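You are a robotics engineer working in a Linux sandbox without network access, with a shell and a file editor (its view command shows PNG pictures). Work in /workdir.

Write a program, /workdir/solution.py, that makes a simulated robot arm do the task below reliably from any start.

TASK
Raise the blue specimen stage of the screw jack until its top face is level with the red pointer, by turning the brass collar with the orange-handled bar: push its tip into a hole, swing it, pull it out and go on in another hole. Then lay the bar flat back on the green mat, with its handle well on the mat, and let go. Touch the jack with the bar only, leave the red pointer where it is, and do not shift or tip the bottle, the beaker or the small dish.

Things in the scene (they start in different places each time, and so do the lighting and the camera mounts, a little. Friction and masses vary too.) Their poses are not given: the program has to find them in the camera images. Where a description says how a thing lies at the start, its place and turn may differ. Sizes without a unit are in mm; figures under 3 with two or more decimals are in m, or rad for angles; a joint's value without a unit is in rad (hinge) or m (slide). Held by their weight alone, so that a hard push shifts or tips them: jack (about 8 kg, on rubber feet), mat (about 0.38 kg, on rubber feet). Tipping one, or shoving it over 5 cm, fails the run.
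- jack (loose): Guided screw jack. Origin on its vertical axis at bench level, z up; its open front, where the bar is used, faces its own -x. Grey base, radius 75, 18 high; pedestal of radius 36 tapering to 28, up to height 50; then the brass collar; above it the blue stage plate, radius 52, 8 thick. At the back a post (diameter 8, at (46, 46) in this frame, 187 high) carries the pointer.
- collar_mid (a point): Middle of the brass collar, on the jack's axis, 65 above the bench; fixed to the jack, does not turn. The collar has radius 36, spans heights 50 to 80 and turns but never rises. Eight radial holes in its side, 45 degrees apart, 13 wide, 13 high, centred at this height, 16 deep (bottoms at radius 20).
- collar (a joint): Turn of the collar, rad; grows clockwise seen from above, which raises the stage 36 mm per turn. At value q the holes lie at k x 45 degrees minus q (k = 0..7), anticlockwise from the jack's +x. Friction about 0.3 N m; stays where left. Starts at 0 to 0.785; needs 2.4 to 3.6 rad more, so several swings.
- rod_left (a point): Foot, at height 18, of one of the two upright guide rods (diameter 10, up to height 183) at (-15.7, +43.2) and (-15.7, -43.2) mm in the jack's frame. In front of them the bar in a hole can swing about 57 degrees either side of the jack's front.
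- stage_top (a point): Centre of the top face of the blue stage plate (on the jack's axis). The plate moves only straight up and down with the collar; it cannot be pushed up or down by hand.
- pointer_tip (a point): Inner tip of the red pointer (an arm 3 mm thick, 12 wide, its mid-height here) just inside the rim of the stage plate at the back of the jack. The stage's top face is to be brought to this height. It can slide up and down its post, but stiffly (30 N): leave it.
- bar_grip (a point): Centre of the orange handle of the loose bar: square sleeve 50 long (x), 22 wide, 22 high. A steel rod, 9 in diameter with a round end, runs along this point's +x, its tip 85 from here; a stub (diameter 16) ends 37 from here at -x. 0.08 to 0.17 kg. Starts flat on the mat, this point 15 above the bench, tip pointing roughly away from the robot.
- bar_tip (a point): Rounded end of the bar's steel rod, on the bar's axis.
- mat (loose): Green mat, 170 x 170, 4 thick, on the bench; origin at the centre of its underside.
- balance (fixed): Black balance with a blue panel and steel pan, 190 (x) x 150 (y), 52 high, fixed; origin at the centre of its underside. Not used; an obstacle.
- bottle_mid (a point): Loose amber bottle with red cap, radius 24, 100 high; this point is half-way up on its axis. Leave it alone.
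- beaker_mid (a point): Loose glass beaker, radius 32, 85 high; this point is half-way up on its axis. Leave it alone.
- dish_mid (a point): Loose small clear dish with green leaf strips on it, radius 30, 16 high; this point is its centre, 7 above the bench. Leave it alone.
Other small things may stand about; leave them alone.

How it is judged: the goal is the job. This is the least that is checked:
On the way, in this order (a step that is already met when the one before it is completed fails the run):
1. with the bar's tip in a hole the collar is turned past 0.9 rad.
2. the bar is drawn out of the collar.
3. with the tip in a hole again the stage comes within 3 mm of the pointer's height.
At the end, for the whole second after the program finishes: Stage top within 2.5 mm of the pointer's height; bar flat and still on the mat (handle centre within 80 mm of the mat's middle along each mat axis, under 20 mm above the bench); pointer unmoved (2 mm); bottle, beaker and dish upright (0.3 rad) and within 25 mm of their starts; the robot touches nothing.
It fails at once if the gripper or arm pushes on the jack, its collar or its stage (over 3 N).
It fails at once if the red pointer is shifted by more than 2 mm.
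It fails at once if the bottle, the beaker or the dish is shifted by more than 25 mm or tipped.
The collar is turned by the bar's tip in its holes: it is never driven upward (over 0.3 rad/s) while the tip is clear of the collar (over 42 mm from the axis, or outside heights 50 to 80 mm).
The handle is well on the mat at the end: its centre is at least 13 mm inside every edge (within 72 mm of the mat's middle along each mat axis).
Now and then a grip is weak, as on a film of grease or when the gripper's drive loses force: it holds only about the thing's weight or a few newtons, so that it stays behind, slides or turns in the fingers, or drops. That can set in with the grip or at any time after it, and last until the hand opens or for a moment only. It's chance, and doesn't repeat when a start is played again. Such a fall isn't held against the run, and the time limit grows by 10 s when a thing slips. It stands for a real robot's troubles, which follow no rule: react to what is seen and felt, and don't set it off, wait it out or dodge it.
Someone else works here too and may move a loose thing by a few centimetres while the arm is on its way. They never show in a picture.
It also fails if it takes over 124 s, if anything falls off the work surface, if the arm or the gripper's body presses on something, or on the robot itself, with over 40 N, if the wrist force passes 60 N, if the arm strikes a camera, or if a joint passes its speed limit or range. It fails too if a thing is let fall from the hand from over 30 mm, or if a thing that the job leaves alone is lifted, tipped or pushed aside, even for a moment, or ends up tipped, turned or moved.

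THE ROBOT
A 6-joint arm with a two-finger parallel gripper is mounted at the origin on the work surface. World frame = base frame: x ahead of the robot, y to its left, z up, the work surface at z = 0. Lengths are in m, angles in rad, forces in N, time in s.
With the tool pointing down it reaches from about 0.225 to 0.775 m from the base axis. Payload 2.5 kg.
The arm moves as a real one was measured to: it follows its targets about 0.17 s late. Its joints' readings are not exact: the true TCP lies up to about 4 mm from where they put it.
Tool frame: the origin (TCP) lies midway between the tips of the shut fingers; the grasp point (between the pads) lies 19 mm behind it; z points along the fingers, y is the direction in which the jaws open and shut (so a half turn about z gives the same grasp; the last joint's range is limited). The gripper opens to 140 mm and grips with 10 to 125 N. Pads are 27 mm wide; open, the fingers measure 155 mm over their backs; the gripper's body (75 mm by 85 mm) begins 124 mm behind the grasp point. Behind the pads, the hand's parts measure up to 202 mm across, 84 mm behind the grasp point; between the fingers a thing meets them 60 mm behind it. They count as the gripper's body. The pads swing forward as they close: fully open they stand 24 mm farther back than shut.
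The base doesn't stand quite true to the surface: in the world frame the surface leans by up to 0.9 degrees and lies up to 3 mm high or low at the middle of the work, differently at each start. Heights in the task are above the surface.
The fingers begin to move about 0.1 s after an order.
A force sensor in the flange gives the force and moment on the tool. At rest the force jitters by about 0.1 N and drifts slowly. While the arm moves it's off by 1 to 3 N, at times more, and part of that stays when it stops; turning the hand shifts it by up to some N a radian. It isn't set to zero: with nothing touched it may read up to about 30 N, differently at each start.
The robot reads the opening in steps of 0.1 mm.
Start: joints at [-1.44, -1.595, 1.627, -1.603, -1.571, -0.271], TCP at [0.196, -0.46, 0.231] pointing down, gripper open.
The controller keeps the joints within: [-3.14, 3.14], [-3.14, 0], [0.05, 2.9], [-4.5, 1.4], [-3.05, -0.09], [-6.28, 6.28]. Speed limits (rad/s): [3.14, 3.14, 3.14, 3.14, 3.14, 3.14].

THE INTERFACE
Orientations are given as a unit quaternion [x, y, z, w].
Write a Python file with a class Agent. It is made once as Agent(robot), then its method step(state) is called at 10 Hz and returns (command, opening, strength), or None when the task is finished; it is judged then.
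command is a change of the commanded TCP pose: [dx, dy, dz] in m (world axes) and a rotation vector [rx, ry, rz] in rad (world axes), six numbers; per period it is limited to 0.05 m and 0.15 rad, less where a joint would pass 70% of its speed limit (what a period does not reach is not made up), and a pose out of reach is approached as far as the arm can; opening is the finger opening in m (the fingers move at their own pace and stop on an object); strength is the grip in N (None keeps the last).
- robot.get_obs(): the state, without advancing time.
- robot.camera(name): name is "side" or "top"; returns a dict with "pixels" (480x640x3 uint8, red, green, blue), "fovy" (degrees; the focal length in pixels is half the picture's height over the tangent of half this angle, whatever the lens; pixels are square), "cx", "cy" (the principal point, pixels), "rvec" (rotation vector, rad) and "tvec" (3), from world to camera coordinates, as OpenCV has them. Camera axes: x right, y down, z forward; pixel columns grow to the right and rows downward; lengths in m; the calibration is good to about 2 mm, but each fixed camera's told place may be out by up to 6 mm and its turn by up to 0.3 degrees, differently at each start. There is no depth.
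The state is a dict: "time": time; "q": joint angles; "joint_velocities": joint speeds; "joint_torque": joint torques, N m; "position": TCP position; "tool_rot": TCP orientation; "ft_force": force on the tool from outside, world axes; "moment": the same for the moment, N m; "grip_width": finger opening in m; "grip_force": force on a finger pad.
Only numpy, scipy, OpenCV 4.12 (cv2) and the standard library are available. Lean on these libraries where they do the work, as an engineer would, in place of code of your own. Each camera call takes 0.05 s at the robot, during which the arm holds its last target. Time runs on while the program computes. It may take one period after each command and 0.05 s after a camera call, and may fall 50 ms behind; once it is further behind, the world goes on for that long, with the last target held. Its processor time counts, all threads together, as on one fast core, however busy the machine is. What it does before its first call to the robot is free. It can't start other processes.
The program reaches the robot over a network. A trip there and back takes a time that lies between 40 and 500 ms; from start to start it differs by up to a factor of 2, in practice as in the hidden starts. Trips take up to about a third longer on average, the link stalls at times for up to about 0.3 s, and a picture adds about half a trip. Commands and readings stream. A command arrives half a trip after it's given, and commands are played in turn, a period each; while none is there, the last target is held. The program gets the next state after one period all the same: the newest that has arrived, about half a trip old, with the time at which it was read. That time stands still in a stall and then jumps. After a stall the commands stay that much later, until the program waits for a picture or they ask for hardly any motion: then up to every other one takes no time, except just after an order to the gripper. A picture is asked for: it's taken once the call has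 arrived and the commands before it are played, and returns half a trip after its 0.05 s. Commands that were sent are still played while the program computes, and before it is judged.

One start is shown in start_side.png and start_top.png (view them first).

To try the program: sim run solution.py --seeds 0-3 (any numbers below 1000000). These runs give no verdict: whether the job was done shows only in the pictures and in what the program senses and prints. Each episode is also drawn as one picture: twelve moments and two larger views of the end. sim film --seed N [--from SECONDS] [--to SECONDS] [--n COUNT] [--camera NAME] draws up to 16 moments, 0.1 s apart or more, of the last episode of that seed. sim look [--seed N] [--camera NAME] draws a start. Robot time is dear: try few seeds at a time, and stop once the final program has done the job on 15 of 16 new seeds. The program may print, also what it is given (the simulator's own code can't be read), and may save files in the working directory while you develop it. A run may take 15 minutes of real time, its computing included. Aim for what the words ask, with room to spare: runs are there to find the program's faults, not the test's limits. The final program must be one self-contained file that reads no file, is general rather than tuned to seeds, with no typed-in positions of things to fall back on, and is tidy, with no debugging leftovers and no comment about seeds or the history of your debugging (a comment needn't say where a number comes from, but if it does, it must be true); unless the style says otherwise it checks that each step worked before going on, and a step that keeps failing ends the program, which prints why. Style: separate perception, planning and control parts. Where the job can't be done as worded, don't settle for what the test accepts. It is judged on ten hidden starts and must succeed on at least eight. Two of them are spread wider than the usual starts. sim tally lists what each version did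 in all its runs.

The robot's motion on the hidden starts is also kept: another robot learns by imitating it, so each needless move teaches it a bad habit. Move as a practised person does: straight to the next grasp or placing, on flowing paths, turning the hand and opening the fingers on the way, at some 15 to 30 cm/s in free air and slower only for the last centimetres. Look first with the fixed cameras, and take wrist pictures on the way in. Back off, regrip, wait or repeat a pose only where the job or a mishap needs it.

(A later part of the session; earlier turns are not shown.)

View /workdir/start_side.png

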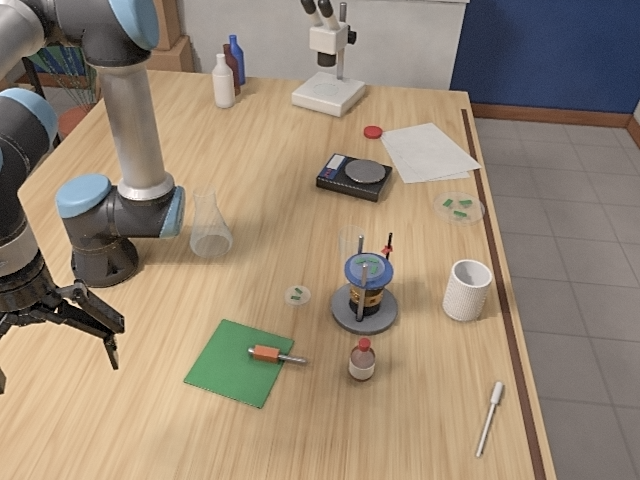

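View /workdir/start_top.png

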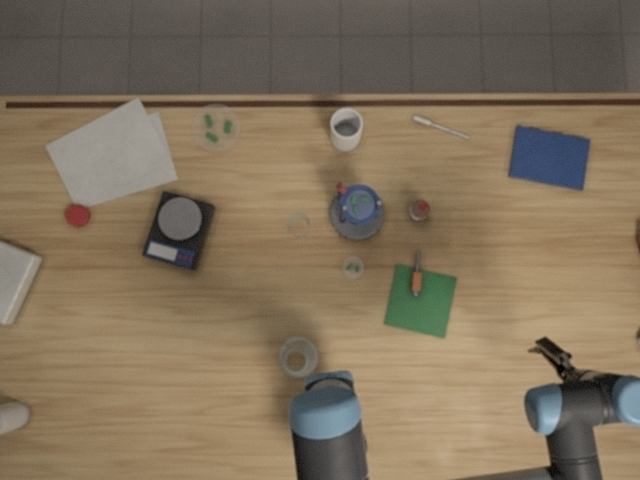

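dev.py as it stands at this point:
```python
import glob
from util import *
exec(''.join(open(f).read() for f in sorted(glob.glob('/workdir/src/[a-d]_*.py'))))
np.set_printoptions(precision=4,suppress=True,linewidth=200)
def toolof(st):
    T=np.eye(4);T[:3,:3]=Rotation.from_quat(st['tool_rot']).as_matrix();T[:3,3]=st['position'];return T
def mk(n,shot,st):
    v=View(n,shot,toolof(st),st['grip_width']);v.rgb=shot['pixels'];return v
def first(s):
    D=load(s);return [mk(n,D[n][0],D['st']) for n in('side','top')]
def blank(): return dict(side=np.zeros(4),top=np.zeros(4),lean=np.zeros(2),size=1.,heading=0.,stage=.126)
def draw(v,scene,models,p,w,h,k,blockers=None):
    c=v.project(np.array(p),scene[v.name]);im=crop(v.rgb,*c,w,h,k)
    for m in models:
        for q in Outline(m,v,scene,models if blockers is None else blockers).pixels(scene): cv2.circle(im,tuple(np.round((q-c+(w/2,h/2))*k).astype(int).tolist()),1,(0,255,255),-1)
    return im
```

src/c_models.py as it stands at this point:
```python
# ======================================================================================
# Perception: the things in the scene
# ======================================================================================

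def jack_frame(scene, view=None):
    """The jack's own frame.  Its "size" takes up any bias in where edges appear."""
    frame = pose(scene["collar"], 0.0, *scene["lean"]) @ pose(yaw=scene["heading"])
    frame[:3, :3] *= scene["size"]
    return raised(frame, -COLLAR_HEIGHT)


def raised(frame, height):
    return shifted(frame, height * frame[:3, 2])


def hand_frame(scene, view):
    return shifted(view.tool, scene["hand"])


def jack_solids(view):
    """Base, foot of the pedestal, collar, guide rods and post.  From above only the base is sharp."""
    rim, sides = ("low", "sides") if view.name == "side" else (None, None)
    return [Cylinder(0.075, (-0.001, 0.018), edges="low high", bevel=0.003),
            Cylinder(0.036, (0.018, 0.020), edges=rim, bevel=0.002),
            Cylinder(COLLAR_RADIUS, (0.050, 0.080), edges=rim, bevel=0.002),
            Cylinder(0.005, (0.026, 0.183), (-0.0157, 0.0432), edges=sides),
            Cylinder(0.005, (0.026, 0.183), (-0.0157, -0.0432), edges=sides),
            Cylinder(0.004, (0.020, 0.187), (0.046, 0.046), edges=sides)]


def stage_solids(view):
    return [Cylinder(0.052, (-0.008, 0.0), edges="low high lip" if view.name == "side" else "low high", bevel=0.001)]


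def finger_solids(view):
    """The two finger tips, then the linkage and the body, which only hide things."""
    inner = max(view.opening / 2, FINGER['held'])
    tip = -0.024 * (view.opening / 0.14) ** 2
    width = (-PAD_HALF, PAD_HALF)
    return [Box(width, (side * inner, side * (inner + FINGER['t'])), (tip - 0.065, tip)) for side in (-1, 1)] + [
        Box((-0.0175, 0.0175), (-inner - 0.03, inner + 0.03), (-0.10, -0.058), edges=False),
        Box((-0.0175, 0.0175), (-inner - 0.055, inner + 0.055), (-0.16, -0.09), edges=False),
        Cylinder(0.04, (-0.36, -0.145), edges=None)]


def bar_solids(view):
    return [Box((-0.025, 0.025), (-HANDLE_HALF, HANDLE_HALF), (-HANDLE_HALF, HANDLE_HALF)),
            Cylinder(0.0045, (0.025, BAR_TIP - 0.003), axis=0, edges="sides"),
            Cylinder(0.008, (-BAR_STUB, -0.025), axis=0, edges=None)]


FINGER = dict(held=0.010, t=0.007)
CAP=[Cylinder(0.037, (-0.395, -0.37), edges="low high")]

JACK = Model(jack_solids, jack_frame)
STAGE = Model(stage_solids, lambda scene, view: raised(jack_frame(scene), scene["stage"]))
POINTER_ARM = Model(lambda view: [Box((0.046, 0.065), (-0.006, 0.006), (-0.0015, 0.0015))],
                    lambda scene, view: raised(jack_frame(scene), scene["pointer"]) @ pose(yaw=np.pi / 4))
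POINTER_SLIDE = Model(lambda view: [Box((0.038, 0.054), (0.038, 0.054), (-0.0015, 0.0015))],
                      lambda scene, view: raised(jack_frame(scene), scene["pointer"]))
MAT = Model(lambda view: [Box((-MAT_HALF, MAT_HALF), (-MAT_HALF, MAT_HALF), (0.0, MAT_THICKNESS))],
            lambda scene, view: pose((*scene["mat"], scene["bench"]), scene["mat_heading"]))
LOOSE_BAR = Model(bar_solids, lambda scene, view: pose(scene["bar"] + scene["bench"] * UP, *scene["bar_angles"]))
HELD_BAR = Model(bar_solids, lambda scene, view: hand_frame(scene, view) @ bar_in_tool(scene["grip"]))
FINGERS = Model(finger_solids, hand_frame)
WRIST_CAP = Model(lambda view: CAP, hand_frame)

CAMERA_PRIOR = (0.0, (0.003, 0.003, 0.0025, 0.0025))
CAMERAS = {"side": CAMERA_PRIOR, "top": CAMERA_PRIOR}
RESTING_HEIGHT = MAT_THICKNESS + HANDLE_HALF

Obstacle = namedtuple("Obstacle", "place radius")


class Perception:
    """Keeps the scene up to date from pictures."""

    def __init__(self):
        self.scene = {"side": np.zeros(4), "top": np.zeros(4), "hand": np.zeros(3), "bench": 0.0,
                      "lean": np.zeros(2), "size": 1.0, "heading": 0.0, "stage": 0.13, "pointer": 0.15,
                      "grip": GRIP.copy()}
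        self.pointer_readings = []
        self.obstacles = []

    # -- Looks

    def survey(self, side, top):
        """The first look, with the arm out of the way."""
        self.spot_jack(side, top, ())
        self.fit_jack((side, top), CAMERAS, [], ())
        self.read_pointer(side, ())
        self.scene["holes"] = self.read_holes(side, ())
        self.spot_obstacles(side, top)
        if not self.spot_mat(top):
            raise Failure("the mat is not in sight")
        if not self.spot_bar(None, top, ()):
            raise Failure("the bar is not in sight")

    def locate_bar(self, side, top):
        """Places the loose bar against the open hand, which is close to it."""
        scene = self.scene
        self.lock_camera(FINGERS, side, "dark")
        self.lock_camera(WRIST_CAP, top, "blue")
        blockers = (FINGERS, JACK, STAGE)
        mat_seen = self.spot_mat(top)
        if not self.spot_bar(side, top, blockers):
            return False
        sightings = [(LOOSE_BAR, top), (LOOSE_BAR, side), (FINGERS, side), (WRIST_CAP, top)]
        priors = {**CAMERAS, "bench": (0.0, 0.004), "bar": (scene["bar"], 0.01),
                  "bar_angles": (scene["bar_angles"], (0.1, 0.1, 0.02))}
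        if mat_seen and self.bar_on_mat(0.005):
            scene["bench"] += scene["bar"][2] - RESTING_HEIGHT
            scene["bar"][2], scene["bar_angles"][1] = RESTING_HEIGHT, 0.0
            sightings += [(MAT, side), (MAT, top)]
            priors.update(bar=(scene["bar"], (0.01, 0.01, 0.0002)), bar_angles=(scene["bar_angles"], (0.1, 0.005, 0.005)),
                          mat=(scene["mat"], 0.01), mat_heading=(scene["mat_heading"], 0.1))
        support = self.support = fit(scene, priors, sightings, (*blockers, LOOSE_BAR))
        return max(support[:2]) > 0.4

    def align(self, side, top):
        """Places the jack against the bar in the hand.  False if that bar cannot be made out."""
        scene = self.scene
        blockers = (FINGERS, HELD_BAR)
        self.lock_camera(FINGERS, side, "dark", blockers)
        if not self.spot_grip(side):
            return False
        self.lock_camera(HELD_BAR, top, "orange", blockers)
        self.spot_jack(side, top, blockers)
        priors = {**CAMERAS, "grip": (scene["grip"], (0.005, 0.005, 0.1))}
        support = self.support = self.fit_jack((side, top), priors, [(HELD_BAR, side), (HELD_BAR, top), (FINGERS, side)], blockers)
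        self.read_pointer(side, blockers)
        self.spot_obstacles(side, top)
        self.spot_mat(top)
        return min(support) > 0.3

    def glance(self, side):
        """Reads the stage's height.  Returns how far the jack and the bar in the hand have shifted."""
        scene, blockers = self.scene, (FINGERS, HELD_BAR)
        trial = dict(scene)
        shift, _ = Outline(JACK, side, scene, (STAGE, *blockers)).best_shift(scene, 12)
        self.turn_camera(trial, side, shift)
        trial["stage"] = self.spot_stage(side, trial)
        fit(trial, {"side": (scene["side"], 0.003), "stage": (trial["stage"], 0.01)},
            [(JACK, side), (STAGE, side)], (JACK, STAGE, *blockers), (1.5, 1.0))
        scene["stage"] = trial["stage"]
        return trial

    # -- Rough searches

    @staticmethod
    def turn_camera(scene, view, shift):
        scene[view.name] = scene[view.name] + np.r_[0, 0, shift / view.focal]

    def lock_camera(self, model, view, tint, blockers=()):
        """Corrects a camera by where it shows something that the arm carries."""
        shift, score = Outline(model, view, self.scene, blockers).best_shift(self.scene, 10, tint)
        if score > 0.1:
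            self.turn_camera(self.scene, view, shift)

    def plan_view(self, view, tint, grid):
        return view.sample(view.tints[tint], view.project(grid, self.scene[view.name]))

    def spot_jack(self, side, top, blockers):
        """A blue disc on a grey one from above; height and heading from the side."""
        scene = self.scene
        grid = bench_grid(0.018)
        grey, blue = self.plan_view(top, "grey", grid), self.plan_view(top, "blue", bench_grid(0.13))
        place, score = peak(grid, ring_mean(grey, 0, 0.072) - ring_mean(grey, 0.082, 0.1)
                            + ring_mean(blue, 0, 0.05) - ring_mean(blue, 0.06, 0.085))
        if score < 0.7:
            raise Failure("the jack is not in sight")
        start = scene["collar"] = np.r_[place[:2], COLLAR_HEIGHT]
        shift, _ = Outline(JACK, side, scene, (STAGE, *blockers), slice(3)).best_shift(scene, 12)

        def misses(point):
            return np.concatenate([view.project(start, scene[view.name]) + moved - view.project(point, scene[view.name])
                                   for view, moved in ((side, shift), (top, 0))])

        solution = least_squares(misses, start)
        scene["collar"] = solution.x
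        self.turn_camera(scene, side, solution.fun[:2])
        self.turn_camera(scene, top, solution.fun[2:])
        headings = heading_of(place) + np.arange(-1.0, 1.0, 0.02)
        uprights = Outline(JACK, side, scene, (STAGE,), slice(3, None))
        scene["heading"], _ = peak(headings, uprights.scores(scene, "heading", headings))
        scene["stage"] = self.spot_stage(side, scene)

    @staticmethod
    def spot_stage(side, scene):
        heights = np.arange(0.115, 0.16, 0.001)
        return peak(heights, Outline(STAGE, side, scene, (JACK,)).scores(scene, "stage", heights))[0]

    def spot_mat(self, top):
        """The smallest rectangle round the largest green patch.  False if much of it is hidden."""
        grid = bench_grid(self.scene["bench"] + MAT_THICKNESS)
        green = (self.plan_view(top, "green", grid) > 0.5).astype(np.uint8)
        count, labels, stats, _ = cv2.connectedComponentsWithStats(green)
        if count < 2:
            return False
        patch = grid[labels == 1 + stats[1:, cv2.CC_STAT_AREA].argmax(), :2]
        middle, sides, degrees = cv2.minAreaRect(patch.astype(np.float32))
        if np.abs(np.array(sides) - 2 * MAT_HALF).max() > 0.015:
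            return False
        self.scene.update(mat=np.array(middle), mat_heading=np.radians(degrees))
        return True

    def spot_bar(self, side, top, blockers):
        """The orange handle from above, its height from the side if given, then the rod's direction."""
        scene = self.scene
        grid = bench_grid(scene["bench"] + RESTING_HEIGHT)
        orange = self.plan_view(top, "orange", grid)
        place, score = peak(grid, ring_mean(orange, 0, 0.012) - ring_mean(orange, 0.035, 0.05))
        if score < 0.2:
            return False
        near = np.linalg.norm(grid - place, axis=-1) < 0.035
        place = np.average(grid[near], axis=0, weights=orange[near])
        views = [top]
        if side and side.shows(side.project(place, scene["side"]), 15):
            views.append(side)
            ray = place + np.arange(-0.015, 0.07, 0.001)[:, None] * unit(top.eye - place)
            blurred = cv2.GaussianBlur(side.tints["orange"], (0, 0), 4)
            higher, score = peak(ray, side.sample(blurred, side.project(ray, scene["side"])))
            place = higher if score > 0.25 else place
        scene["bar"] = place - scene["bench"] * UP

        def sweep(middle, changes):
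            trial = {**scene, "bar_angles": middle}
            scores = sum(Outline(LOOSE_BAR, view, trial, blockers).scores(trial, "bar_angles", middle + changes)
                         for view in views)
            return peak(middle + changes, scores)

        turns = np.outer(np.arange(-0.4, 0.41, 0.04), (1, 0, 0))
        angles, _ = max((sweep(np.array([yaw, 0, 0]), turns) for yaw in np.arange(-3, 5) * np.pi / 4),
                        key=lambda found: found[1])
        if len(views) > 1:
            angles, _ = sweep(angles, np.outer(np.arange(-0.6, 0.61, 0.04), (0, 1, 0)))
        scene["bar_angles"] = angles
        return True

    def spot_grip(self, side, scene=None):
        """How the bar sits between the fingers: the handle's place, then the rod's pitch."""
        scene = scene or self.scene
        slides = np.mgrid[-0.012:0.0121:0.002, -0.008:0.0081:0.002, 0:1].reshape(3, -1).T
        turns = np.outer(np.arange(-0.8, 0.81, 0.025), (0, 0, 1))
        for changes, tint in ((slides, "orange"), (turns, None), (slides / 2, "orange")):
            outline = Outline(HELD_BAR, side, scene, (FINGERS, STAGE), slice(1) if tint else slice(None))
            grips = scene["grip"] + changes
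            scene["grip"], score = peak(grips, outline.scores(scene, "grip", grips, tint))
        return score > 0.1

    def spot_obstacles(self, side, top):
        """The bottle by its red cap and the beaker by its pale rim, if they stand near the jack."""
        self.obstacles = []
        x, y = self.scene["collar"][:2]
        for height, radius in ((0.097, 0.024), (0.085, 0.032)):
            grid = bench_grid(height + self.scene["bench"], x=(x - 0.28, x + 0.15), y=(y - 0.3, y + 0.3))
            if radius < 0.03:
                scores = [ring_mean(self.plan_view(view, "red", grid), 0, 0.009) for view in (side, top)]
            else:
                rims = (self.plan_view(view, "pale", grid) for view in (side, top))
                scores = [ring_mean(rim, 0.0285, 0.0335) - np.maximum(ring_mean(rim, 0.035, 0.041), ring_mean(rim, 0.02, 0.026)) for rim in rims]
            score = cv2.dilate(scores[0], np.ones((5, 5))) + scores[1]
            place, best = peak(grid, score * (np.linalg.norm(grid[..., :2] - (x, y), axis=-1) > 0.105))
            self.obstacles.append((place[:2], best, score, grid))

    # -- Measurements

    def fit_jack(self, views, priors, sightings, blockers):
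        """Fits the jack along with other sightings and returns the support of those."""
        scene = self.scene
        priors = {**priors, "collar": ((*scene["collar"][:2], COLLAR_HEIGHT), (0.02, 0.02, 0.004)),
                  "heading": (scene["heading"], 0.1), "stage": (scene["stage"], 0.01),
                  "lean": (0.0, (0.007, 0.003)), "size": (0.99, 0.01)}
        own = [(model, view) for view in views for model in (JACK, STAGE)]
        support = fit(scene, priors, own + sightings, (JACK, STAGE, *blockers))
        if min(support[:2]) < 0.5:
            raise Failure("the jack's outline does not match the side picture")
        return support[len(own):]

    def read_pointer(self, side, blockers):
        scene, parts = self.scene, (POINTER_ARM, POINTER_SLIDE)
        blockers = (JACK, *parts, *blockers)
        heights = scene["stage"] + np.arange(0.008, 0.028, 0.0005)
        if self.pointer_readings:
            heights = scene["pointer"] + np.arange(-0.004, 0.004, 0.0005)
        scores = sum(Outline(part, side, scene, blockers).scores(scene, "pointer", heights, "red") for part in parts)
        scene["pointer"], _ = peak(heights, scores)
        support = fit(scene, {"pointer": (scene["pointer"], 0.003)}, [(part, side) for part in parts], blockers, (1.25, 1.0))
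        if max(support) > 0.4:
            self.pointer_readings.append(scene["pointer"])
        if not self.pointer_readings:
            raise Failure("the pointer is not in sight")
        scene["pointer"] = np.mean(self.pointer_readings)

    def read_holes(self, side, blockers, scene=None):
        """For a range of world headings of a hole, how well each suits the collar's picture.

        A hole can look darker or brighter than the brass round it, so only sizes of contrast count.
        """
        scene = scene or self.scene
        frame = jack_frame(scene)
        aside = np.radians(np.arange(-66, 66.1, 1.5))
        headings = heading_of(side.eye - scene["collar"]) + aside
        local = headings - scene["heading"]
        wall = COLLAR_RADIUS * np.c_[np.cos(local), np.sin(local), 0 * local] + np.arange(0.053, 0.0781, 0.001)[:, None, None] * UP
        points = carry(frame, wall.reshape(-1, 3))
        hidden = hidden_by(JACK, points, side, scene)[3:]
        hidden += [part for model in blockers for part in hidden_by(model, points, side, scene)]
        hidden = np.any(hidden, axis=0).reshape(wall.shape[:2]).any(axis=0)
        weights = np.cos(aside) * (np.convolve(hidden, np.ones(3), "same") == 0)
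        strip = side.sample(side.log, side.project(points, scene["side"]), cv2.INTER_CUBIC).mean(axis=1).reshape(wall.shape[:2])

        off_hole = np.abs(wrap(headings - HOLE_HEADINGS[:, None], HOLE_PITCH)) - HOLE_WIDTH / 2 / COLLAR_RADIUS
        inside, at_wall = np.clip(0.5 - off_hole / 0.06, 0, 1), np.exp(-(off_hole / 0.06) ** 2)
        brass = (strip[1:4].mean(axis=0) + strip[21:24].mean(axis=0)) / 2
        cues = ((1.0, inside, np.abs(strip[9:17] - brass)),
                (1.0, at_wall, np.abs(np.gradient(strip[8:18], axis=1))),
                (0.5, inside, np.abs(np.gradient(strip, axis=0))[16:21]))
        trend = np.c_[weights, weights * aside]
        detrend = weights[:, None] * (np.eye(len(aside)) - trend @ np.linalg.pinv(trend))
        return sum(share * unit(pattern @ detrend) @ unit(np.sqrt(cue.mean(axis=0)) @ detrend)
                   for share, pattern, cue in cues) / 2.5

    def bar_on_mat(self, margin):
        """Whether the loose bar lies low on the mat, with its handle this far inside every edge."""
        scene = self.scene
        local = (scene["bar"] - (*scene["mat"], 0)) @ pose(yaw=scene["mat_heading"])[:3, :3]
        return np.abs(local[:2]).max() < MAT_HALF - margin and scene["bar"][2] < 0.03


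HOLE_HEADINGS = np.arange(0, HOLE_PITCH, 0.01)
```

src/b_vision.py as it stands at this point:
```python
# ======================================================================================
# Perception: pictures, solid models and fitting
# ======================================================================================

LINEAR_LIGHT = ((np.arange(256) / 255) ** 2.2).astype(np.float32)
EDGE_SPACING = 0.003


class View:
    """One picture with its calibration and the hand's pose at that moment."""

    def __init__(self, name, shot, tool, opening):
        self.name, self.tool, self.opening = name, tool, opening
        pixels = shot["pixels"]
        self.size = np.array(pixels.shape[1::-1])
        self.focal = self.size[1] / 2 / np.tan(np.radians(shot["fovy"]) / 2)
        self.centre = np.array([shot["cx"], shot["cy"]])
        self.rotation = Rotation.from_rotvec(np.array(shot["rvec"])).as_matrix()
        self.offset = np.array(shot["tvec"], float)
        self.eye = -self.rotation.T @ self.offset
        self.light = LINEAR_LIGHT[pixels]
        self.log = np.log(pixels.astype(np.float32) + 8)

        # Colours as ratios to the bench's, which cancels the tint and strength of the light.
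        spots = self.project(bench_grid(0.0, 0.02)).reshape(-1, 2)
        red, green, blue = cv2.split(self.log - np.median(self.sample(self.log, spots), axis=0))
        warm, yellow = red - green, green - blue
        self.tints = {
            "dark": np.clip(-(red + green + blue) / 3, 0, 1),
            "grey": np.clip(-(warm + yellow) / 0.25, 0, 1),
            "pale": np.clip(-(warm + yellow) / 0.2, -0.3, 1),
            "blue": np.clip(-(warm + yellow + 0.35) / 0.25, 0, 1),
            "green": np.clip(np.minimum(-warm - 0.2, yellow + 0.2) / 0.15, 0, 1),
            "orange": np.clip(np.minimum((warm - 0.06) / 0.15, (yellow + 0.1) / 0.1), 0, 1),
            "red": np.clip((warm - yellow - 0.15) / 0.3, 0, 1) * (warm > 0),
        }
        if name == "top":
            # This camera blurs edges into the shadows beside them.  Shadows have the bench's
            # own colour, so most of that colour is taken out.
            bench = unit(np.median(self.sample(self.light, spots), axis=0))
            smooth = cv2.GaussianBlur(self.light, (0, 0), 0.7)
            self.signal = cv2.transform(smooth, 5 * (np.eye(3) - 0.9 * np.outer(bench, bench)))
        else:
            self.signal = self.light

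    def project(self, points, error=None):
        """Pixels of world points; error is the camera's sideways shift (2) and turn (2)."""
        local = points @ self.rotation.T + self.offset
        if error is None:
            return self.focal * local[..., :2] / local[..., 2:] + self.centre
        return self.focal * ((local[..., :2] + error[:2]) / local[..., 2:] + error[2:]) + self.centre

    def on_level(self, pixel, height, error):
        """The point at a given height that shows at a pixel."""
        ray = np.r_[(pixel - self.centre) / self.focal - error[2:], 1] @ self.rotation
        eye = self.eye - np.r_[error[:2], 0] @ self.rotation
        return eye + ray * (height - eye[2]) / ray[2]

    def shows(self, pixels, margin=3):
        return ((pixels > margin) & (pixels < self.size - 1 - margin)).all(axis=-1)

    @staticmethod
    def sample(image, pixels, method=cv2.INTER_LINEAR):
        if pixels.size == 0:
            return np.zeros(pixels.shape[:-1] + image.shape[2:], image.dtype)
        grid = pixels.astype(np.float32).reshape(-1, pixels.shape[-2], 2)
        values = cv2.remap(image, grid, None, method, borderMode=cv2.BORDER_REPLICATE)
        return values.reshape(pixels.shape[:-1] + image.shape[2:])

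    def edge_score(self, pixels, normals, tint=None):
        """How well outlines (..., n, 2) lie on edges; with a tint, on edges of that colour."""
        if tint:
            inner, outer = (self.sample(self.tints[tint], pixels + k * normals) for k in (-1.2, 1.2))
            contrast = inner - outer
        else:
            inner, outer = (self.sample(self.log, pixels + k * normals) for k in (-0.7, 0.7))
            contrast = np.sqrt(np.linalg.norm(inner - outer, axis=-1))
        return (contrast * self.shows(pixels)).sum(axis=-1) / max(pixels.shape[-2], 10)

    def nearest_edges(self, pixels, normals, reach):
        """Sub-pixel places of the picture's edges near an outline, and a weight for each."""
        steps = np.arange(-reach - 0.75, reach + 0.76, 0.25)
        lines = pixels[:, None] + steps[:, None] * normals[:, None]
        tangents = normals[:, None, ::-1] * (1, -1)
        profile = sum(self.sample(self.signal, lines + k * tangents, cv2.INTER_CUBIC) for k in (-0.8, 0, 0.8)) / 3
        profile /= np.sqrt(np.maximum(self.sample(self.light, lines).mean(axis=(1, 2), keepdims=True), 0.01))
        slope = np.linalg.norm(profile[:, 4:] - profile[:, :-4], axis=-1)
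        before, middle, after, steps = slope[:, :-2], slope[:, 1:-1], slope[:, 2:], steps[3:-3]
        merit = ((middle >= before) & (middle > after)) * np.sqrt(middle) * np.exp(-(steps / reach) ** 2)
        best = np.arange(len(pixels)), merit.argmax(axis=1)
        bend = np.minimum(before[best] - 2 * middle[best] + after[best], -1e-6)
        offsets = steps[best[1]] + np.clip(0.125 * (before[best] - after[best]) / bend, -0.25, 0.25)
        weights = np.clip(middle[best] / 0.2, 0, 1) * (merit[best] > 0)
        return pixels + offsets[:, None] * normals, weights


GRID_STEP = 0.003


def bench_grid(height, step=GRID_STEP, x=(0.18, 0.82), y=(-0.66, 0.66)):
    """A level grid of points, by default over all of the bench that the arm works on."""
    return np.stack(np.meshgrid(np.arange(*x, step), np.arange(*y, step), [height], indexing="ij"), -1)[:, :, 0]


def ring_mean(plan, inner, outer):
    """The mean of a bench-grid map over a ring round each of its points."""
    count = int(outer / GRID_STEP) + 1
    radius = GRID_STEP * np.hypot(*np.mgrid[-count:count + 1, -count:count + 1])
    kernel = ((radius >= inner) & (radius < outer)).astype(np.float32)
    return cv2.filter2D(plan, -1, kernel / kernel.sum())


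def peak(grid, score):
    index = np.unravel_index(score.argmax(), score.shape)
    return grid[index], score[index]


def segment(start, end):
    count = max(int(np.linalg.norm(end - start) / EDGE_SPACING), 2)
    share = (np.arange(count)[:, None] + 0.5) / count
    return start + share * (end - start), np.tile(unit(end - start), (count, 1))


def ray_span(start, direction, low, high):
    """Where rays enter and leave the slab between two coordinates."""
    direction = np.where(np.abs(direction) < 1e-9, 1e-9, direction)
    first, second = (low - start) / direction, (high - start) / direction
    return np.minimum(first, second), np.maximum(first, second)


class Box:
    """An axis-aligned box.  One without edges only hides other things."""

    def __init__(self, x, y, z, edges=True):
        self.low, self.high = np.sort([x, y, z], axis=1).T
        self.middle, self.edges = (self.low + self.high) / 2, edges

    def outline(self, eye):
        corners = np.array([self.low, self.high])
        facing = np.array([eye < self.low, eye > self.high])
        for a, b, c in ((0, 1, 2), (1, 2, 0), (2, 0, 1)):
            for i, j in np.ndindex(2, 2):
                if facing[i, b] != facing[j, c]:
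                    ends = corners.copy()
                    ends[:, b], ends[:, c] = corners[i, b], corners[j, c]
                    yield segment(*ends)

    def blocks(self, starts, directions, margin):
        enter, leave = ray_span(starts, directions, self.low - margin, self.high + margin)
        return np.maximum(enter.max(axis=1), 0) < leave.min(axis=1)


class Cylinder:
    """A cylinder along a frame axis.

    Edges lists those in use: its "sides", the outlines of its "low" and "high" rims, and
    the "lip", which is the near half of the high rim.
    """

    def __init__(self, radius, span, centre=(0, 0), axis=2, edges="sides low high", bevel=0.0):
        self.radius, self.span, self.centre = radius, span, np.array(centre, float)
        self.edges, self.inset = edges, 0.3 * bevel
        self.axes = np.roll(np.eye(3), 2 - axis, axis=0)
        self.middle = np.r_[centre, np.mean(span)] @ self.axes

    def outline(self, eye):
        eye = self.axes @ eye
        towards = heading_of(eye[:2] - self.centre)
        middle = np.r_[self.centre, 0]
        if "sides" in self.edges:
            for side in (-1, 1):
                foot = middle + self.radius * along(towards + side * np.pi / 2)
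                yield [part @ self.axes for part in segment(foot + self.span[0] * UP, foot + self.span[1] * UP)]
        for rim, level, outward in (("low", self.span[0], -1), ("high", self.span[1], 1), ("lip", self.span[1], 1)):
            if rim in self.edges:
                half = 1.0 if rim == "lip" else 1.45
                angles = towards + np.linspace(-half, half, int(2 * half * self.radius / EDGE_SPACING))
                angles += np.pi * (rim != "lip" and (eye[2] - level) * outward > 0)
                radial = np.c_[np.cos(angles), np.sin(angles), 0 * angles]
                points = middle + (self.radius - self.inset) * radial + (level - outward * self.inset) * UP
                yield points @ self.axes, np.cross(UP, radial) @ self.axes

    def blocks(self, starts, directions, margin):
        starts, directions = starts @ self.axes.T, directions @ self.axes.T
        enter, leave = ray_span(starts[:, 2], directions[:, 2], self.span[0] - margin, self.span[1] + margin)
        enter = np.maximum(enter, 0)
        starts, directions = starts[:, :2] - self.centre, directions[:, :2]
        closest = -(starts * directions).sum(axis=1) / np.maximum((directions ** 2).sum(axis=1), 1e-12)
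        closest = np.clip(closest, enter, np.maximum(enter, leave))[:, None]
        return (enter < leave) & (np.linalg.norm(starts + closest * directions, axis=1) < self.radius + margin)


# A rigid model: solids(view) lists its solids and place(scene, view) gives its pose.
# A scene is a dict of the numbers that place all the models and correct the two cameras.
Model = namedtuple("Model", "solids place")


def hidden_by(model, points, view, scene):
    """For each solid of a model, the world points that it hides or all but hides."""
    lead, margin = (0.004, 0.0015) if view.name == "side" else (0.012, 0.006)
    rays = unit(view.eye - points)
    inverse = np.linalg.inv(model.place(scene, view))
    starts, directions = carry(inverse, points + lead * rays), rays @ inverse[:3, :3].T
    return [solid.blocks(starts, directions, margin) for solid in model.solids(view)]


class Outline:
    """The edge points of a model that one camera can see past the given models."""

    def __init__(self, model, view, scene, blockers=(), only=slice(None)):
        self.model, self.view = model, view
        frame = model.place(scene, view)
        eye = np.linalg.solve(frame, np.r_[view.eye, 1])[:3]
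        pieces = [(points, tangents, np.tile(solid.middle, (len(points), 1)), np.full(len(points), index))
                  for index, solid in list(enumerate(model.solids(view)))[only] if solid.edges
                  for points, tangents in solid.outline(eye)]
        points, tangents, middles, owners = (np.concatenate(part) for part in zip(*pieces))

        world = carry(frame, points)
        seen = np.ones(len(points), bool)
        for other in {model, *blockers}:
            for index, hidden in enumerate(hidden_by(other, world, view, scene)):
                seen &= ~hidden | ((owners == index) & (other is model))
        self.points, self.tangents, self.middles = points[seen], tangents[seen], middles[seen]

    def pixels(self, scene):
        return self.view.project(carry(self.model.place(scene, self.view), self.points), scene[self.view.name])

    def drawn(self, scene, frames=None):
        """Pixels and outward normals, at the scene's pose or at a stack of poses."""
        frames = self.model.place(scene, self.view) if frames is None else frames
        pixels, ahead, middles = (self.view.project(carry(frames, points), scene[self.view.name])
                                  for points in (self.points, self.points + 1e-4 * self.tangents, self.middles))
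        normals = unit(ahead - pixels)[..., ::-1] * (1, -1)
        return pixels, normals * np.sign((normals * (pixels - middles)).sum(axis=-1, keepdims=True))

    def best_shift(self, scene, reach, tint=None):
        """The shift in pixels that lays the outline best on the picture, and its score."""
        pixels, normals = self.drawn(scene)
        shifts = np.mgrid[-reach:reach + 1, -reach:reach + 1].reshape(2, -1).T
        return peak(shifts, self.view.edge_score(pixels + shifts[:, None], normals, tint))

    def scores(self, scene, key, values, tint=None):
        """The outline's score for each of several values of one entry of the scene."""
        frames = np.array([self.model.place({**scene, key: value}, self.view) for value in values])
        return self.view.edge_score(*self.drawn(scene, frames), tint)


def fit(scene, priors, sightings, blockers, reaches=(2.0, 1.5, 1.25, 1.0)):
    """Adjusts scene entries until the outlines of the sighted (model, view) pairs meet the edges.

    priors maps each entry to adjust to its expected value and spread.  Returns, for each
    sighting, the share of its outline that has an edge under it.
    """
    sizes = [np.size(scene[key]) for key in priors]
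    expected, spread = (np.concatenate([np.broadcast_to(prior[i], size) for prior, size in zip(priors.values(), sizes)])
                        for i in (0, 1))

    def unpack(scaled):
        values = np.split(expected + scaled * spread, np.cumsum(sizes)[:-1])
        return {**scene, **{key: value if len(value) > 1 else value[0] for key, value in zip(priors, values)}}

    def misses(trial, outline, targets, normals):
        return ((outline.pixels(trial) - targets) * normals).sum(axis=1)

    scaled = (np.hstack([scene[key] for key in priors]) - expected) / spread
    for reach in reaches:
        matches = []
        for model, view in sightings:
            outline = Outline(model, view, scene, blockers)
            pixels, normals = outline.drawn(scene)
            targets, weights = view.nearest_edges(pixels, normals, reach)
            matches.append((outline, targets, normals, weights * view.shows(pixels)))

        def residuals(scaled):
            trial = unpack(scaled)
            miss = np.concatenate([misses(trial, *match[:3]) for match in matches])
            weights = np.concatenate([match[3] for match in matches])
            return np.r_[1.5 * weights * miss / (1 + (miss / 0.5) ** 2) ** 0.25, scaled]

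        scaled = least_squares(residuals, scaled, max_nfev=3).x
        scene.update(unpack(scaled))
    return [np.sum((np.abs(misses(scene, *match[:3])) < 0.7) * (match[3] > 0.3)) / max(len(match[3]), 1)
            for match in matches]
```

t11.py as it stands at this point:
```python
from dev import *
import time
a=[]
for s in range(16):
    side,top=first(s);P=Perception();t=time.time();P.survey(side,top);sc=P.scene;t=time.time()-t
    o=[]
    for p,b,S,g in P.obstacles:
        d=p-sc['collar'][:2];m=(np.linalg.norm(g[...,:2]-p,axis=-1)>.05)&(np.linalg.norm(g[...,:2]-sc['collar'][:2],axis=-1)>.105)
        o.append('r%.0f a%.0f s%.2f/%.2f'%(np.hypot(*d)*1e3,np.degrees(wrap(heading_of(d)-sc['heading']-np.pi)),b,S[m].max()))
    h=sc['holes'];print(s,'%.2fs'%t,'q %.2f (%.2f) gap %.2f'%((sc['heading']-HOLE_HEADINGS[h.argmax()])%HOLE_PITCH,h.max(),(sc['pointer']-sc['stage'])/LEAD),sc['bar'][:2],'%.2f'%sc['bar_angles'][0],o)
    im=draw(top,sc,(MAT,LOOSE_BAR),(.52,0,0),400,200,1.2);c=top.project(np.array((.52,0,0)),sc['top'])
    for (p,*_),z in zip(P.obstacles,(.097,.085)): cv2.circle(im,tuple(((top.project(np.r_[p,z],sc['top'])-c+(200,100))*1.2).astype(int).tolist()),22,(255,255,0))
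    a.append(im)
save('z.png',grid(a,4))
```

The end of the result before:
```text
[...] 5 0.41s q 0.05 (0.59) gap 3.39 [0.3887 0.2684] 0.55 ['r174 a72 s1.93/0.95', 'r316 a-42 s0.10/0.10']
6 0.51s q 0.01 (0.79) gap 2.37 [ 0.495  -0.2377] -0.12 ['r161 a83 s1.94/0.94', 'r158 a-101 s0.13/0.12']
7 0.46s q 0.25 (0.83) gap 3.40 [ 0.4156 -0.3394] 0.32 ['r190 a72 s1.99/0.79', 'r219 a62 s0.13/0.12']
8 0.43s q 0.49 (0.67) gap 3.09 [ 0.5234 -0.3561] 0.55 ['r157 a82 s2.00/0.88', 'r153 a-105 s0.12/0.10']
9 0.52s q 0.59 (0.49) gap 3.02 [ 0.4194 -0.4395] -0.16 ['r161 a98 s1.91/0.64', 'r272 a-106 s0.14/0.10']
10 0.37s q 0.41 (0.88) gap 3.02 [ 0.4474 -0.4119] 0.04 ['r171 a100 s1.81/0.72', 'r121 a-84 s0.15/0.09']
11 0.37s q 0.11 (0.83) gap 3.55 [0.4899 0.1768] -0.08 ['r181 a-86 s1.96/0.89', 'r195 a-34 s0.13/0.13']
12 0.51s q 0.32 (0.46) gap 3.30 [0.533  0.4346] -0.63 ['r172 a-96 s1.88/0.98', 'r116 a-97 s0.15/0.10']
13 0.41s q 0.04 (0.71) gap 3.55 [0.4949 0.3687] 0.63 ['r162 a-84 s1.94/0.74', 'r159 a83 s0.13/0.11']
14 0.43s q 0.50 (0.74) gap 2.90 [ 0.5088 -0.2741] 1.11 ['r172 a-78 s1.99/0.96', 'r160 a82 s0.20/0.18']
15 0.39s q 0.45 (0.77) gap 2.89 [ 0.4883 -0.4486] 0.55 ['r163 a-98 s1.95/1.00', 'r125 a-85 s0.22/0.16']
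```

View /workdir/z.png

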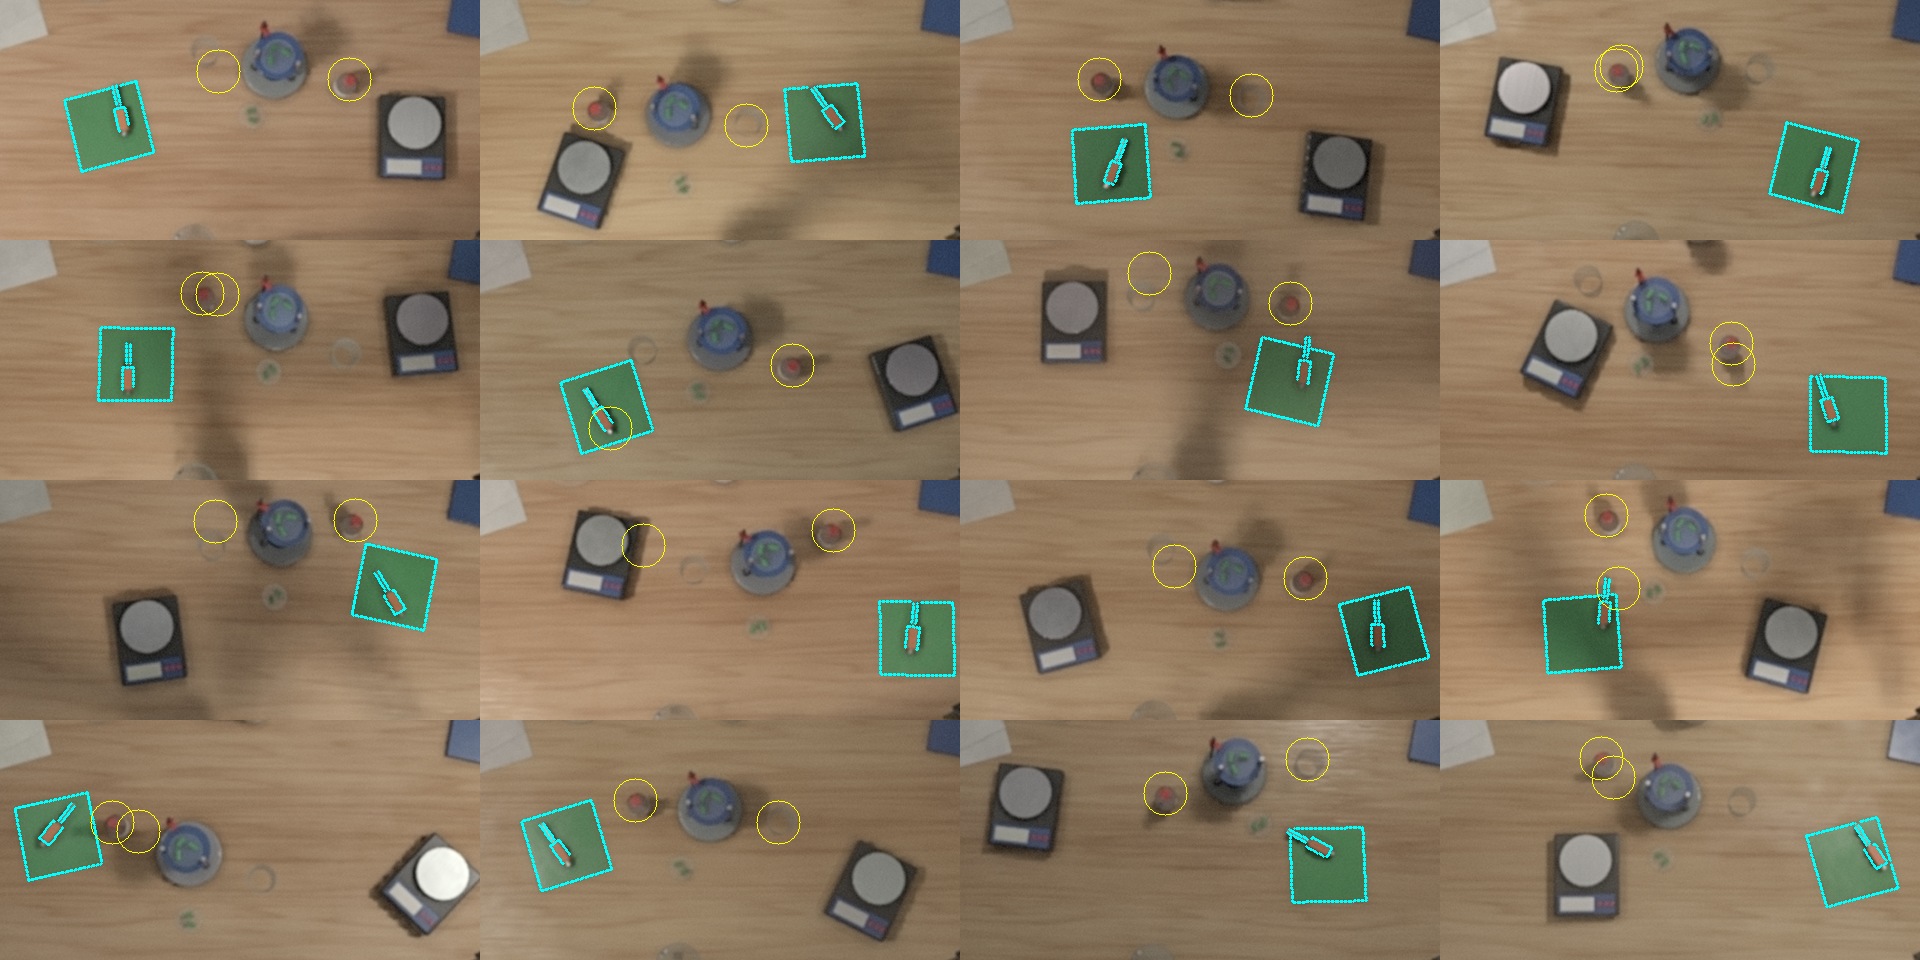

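```bash
cd /workdir; cat > t12.py <<'E'
from dev import *
a=[]
for s in (0,3,5,7,9,11,12,14):
    side,top=first(s);P=Perception();P.survey(side,top);sc=P.scene;x,y=sc['collar'][:2]
    g=bench_grid(.085,x=(x-.2,x+.12),y=(y-.24,y+.24))
    for v in(top,side):
        L=v.sample(v.log,v.project(g,sc[v.name]))[::-1,::-1];c=L[...,2]-L[...,0];c-=np.median(c)
        a.append(cv2.resize(np.clip(80+c*700,0,255).astype(np.uint8),(480,320)))
cv2.imwrite('z.png',grid(a,4))
E
python3 t12.py
```

View /workdir/z.png

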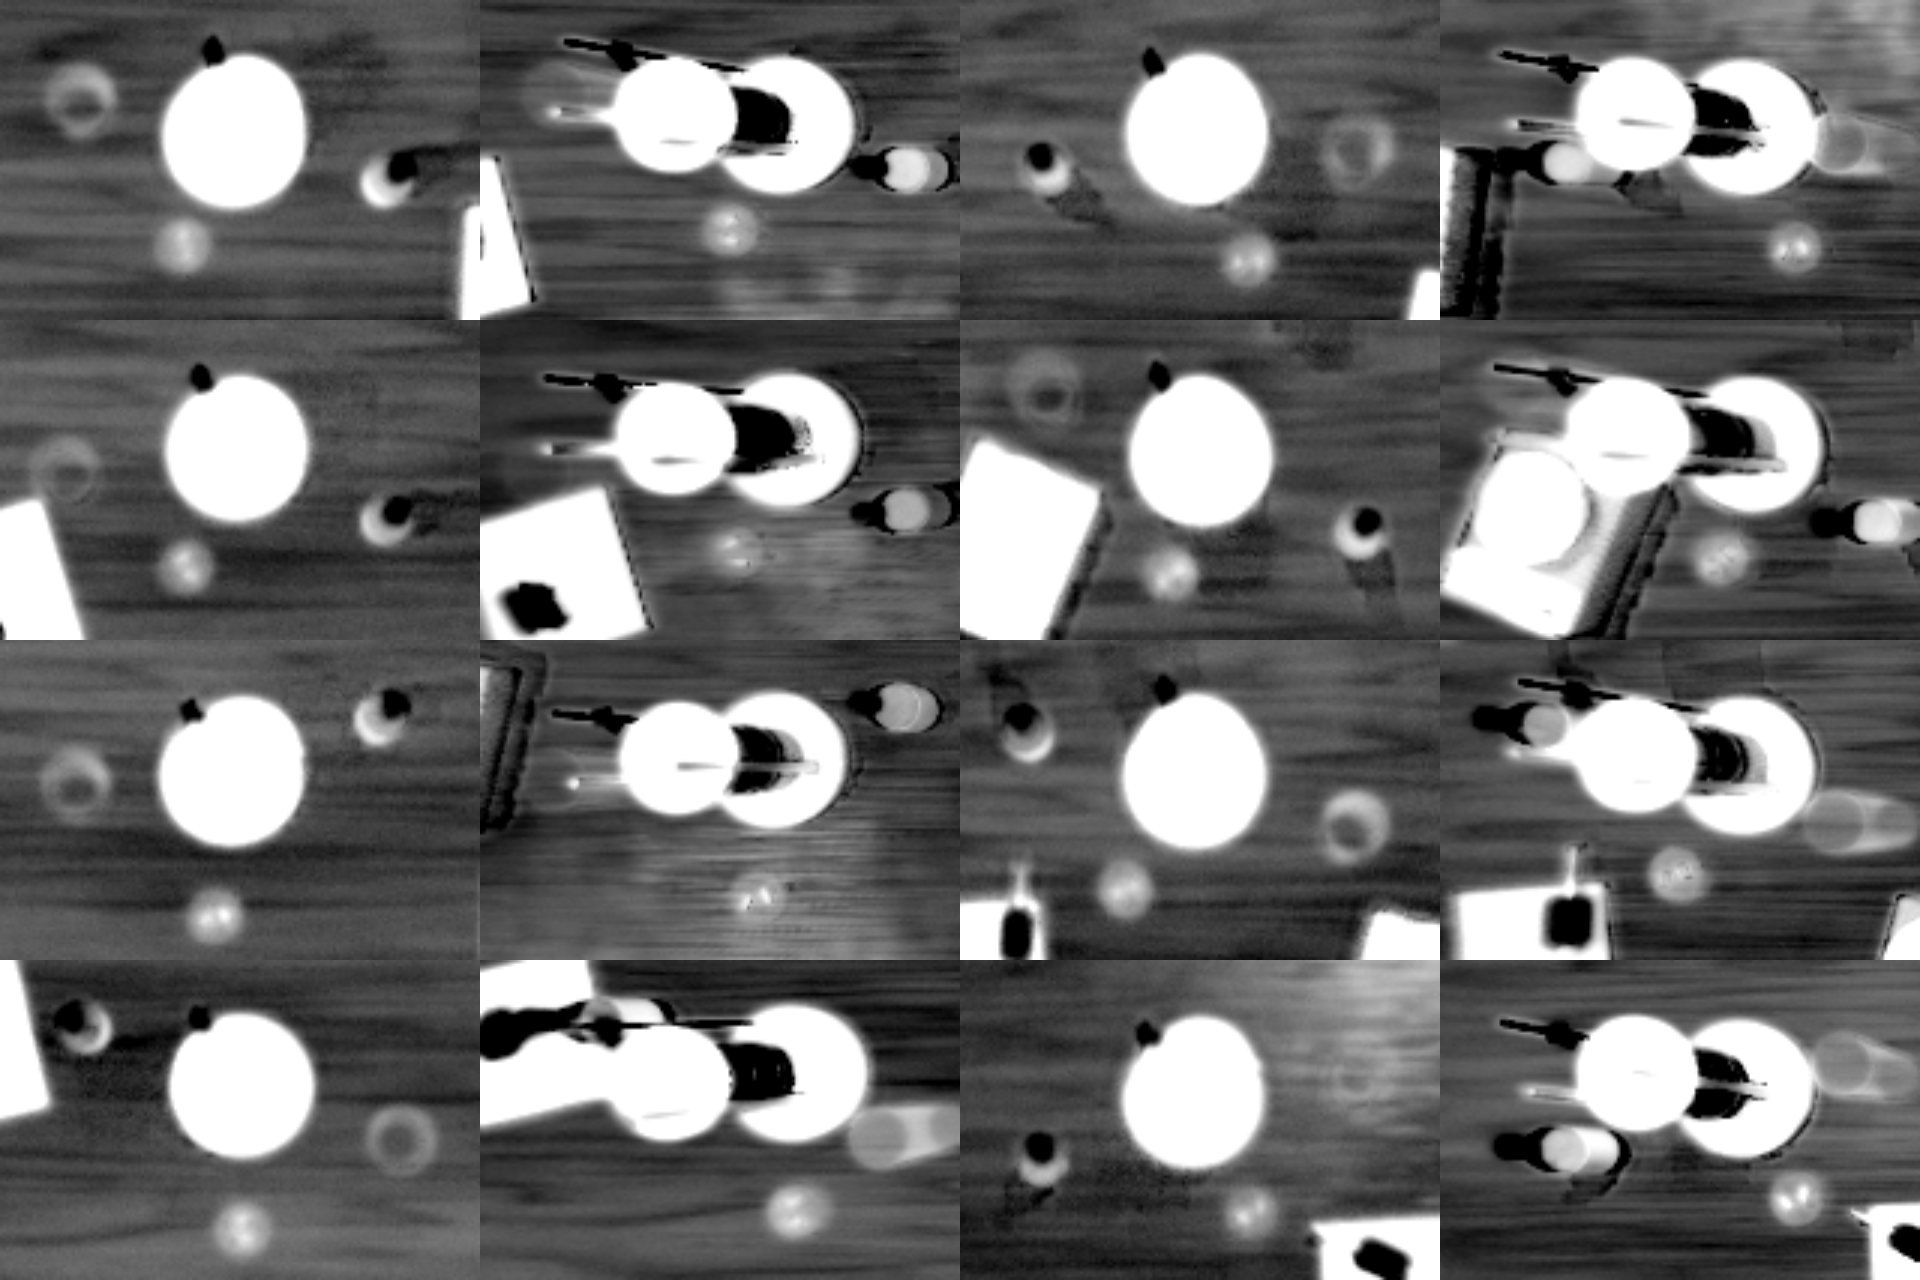

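```bash
cd /workdir; python3 - <<'E'
s=open('src/c_models.py').read()
i=s.index('    def spot_obstacles');j=s.index('    # -- Measurements')
s=s[:i]+'''    def spot_obstacles(self, side, top):
        """The bottle by its red cap, the beaker as a pale hollow ring.  What is not seen stays as it was."""
        x, y = self.scene["collar"][:2]
        region = {"x": (x - 0.25, x + 0.15), "y": (y - 0.3, y + 0.3)}
        grid = bench_grid(0.097, **region)
        free = np.linalg.norm(grid[..., :2] - (x, y), axis=-1) > 0.105
        from_side, from_top = (ring_mean(self.plan_view(view, "red", grid), 0, 0.009) for view in (side, top))
        place, score = peak(grid, free * (cv2.dilate(from_side, np.ones((5, 5))) + from_top))
        if score > 1.15:
            self.obstacles["bottle"] = Obstacle(place[:2], 0.024)
            free &= np.linalg.norm(grid - place, axis=-1) > 0.055

        pale = self.plan_view(top, "pale", bench_grid(0.085, **region))
        plain = cv2.erode((np.abs(pale) < 0.22).astype(np.float32), np.ones((3, 3)))
        wall, hollow, around = (ring_mean(pale * plain, *ring) / np.maximum(ring_mean(plain, *ring), 0.1)
                                for ring in ((0.02, 0.032), (0, 0.012), (0.038, 0.05)))
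        free &= ring_mean(plain, 0, 0.032) > 0.9
        place, score = peak(grid, free * np.minimum(wall - around, 2 * (wall - hollow)))
        self.bs=score, (free * np.minimum(wall - around, 2 * (wall - hollow)))[np.linalg.norm(grid - place, axis=-1) > 0.055].max()
        if score > 0.03:
            self.obstacles["beaker"] = Obstacle(place[:2], 0.032)

'''+s[j:]
s=s.replace("self.obstacles = []","self.obstacles = {}")
open('src/c_models.py','w').write(s)
s=open('src/b_vision.py').read()
s=s.replace('np.clip(-(warm + yellow) / 0.2, -0.3, 1)','blue - red')
open('src/b_vision.py','w').write(s)
s=open('t11.py').read()
i=s.index('    for p,b,S,g');j=s.index('    h=sc')
s=s[:i]+'''    for k,(p,r) in P.obstacles.items():
        d=p-sc['collar'][:2];o.append('%s r%.0f a%.0f'%(k,np.hypot(*d)*1e3,np.degrees(wrap(heading_of(d)-sc['heading']-np.pi))))
    o.append(np.round(P.bs,3))
'''+s[j:]
s=s.replace("zip(P.obstacles,","zip(P.obstacles.values(),").replace("    h=sc","    o.append(np.array([sc['stage'],sc['pointer'],sc['heading']]))\n    h=sc")
open('t11.py','w').write(s)
E
python3 t11.py
```

```text
0 0.47s q 0.64 (0.82) gap 2.91 [0.523  0.2708] 0.24 ['bottle r167 a89', 'beaker r157 a-79', array([0.088, 0.031], dtype=float32), array([ 0.1291,  0.1458, -0.292 ])]
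1 0.52s q 0.41 (0.90) gap 3.09 [ 0.5215 -0.2608] 0.59 ['bottle r177 a-75', 'beaker r164 a97', array([0.077, 0.025], dtype=float32), array([ 0.1295,  0.1472, -0.2944])]
2 0.56s q 0.41 (0.50) gap 3.03 [0.3942 0.1999] -0.32 ['bottle r168 a-75', 'beaker r172 a92', array([0.107, 0.03 ], dtype=float32), array([ 0.1298,  0.1472, -0.2527])]
3 0.50s q 0.10 (0.72) gap 3.29 [ 0.385  -0.3195] -0.28 ['bottle r162 a-77', 'beaker r162 a76', array([0.06 , 0.033], dtype=float32), array([0.1274, 0.1463, 0.0497])]
4 0.41s q 0.48 (0.87) gap 3.01 [0.4736 0.2607] -0.00 ['bottle r175 a-88', 'beaker r172 a71', array([0.127, 0.032], dtype=float32), array([ 0.1301,  0.1474, -0.2549])]
5 0.50s q 0.05 (0.59) gap 3.39 [0.3887 0.2684] 0.55 ['bottle r174 a72', 'beaker r177 a-71', array([0.039, 0.029], dtype=float32), array([ 0.1264,  0.1458, -0.1375])]
6 0.52s q 0.01 (0.79) gap 2.37 [ 0.495  -0.2377] -0.12 ['bottle r161 a83', 'beaker r171 a-83', array([0.076, 0.027], dtype=float32), array([ 0.1308,  0.1443, -0.051 ])]
7 0.49s q 0.25 (0.83) gap 3.40 [ 0.4156 -0.3394] 0.32 ['bottle r190 a72', 'beaker r161 a-99', array([0.039, 0.032], dtype=float32), array([ 0.1276,  0.1471, -0.164 ])]
8 0.50s q 0.49 (0.67) gap 3.09 [ 0.5234 -0.3561] 0.55 ['bottle r157 a82', 'beaker r169 a-87', array([0.07 , 0.036], dtype=float32), array([0.129 , 0.1467, 0.2327])]
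9 0.43s q 0.59 (0.49) gap 3.02 [ 0.4194 -0.4395] -0.16 ['bottle r161 a98', 'beaker r164 a-91', array([0.068, 0.026], dtype=float32), array([0.1298, 0.1471, 0.1699])]
10 0.42s q 0.41 (0.88) gap 3.02 [ 0.4474 -0.4119] 0.04 ['bottle r171 a100', 'beaker r162 a-97', array([0.064, 0.027], dtype=float32), array([ 0.129 ,  0.1463, -0.2196])]
11 0.47s q 0.11 (0.83) gap 3.55 [0.4899 0.1768] -0.08 ['bottle r181 a-86', 'beaker r171 a82', array([0.104, 0.041], dtype=float32), array([ 0.1275,  0.1478, -0.2818])]
12 0.72s q 0.32 (0.46) gap 3.30 [0.533  0.4346] -0.63 ['bottle r172 a-96', 'beaker r173 a84', array([0.071, 0.023], dtype=float32), array([ 0.1301,  0.149 , -0.2481])]
13 0.47s q 0.04 (0.71) gap 3.55 [0.4949 0.3687] 0.63 ['bottle r162 a-84', 'beaker r163 a86', array([0.093, 0.037], dtype=float32), array([ 0.128 ,  0.1483, -0.1538])]
14 0.40s q 0.50 (0.74) gap 2.90 [ 0.5088 -0.2741] 1.11 ['bottle r172 a-78', array([0.029, 0.025], dtype=float32), array([0.1303, 0.1469, 0.2199])]
15 0.45s q 0.45 (0.77) gap 2.89 [ 0.4883 -0.4486] 0.55 ['bottle r163 a-98', 'beaker r164 a97', array([0.036, 0.026], dtype=float32), array([ 0.1284,  0.1449, -0.2754])]
```

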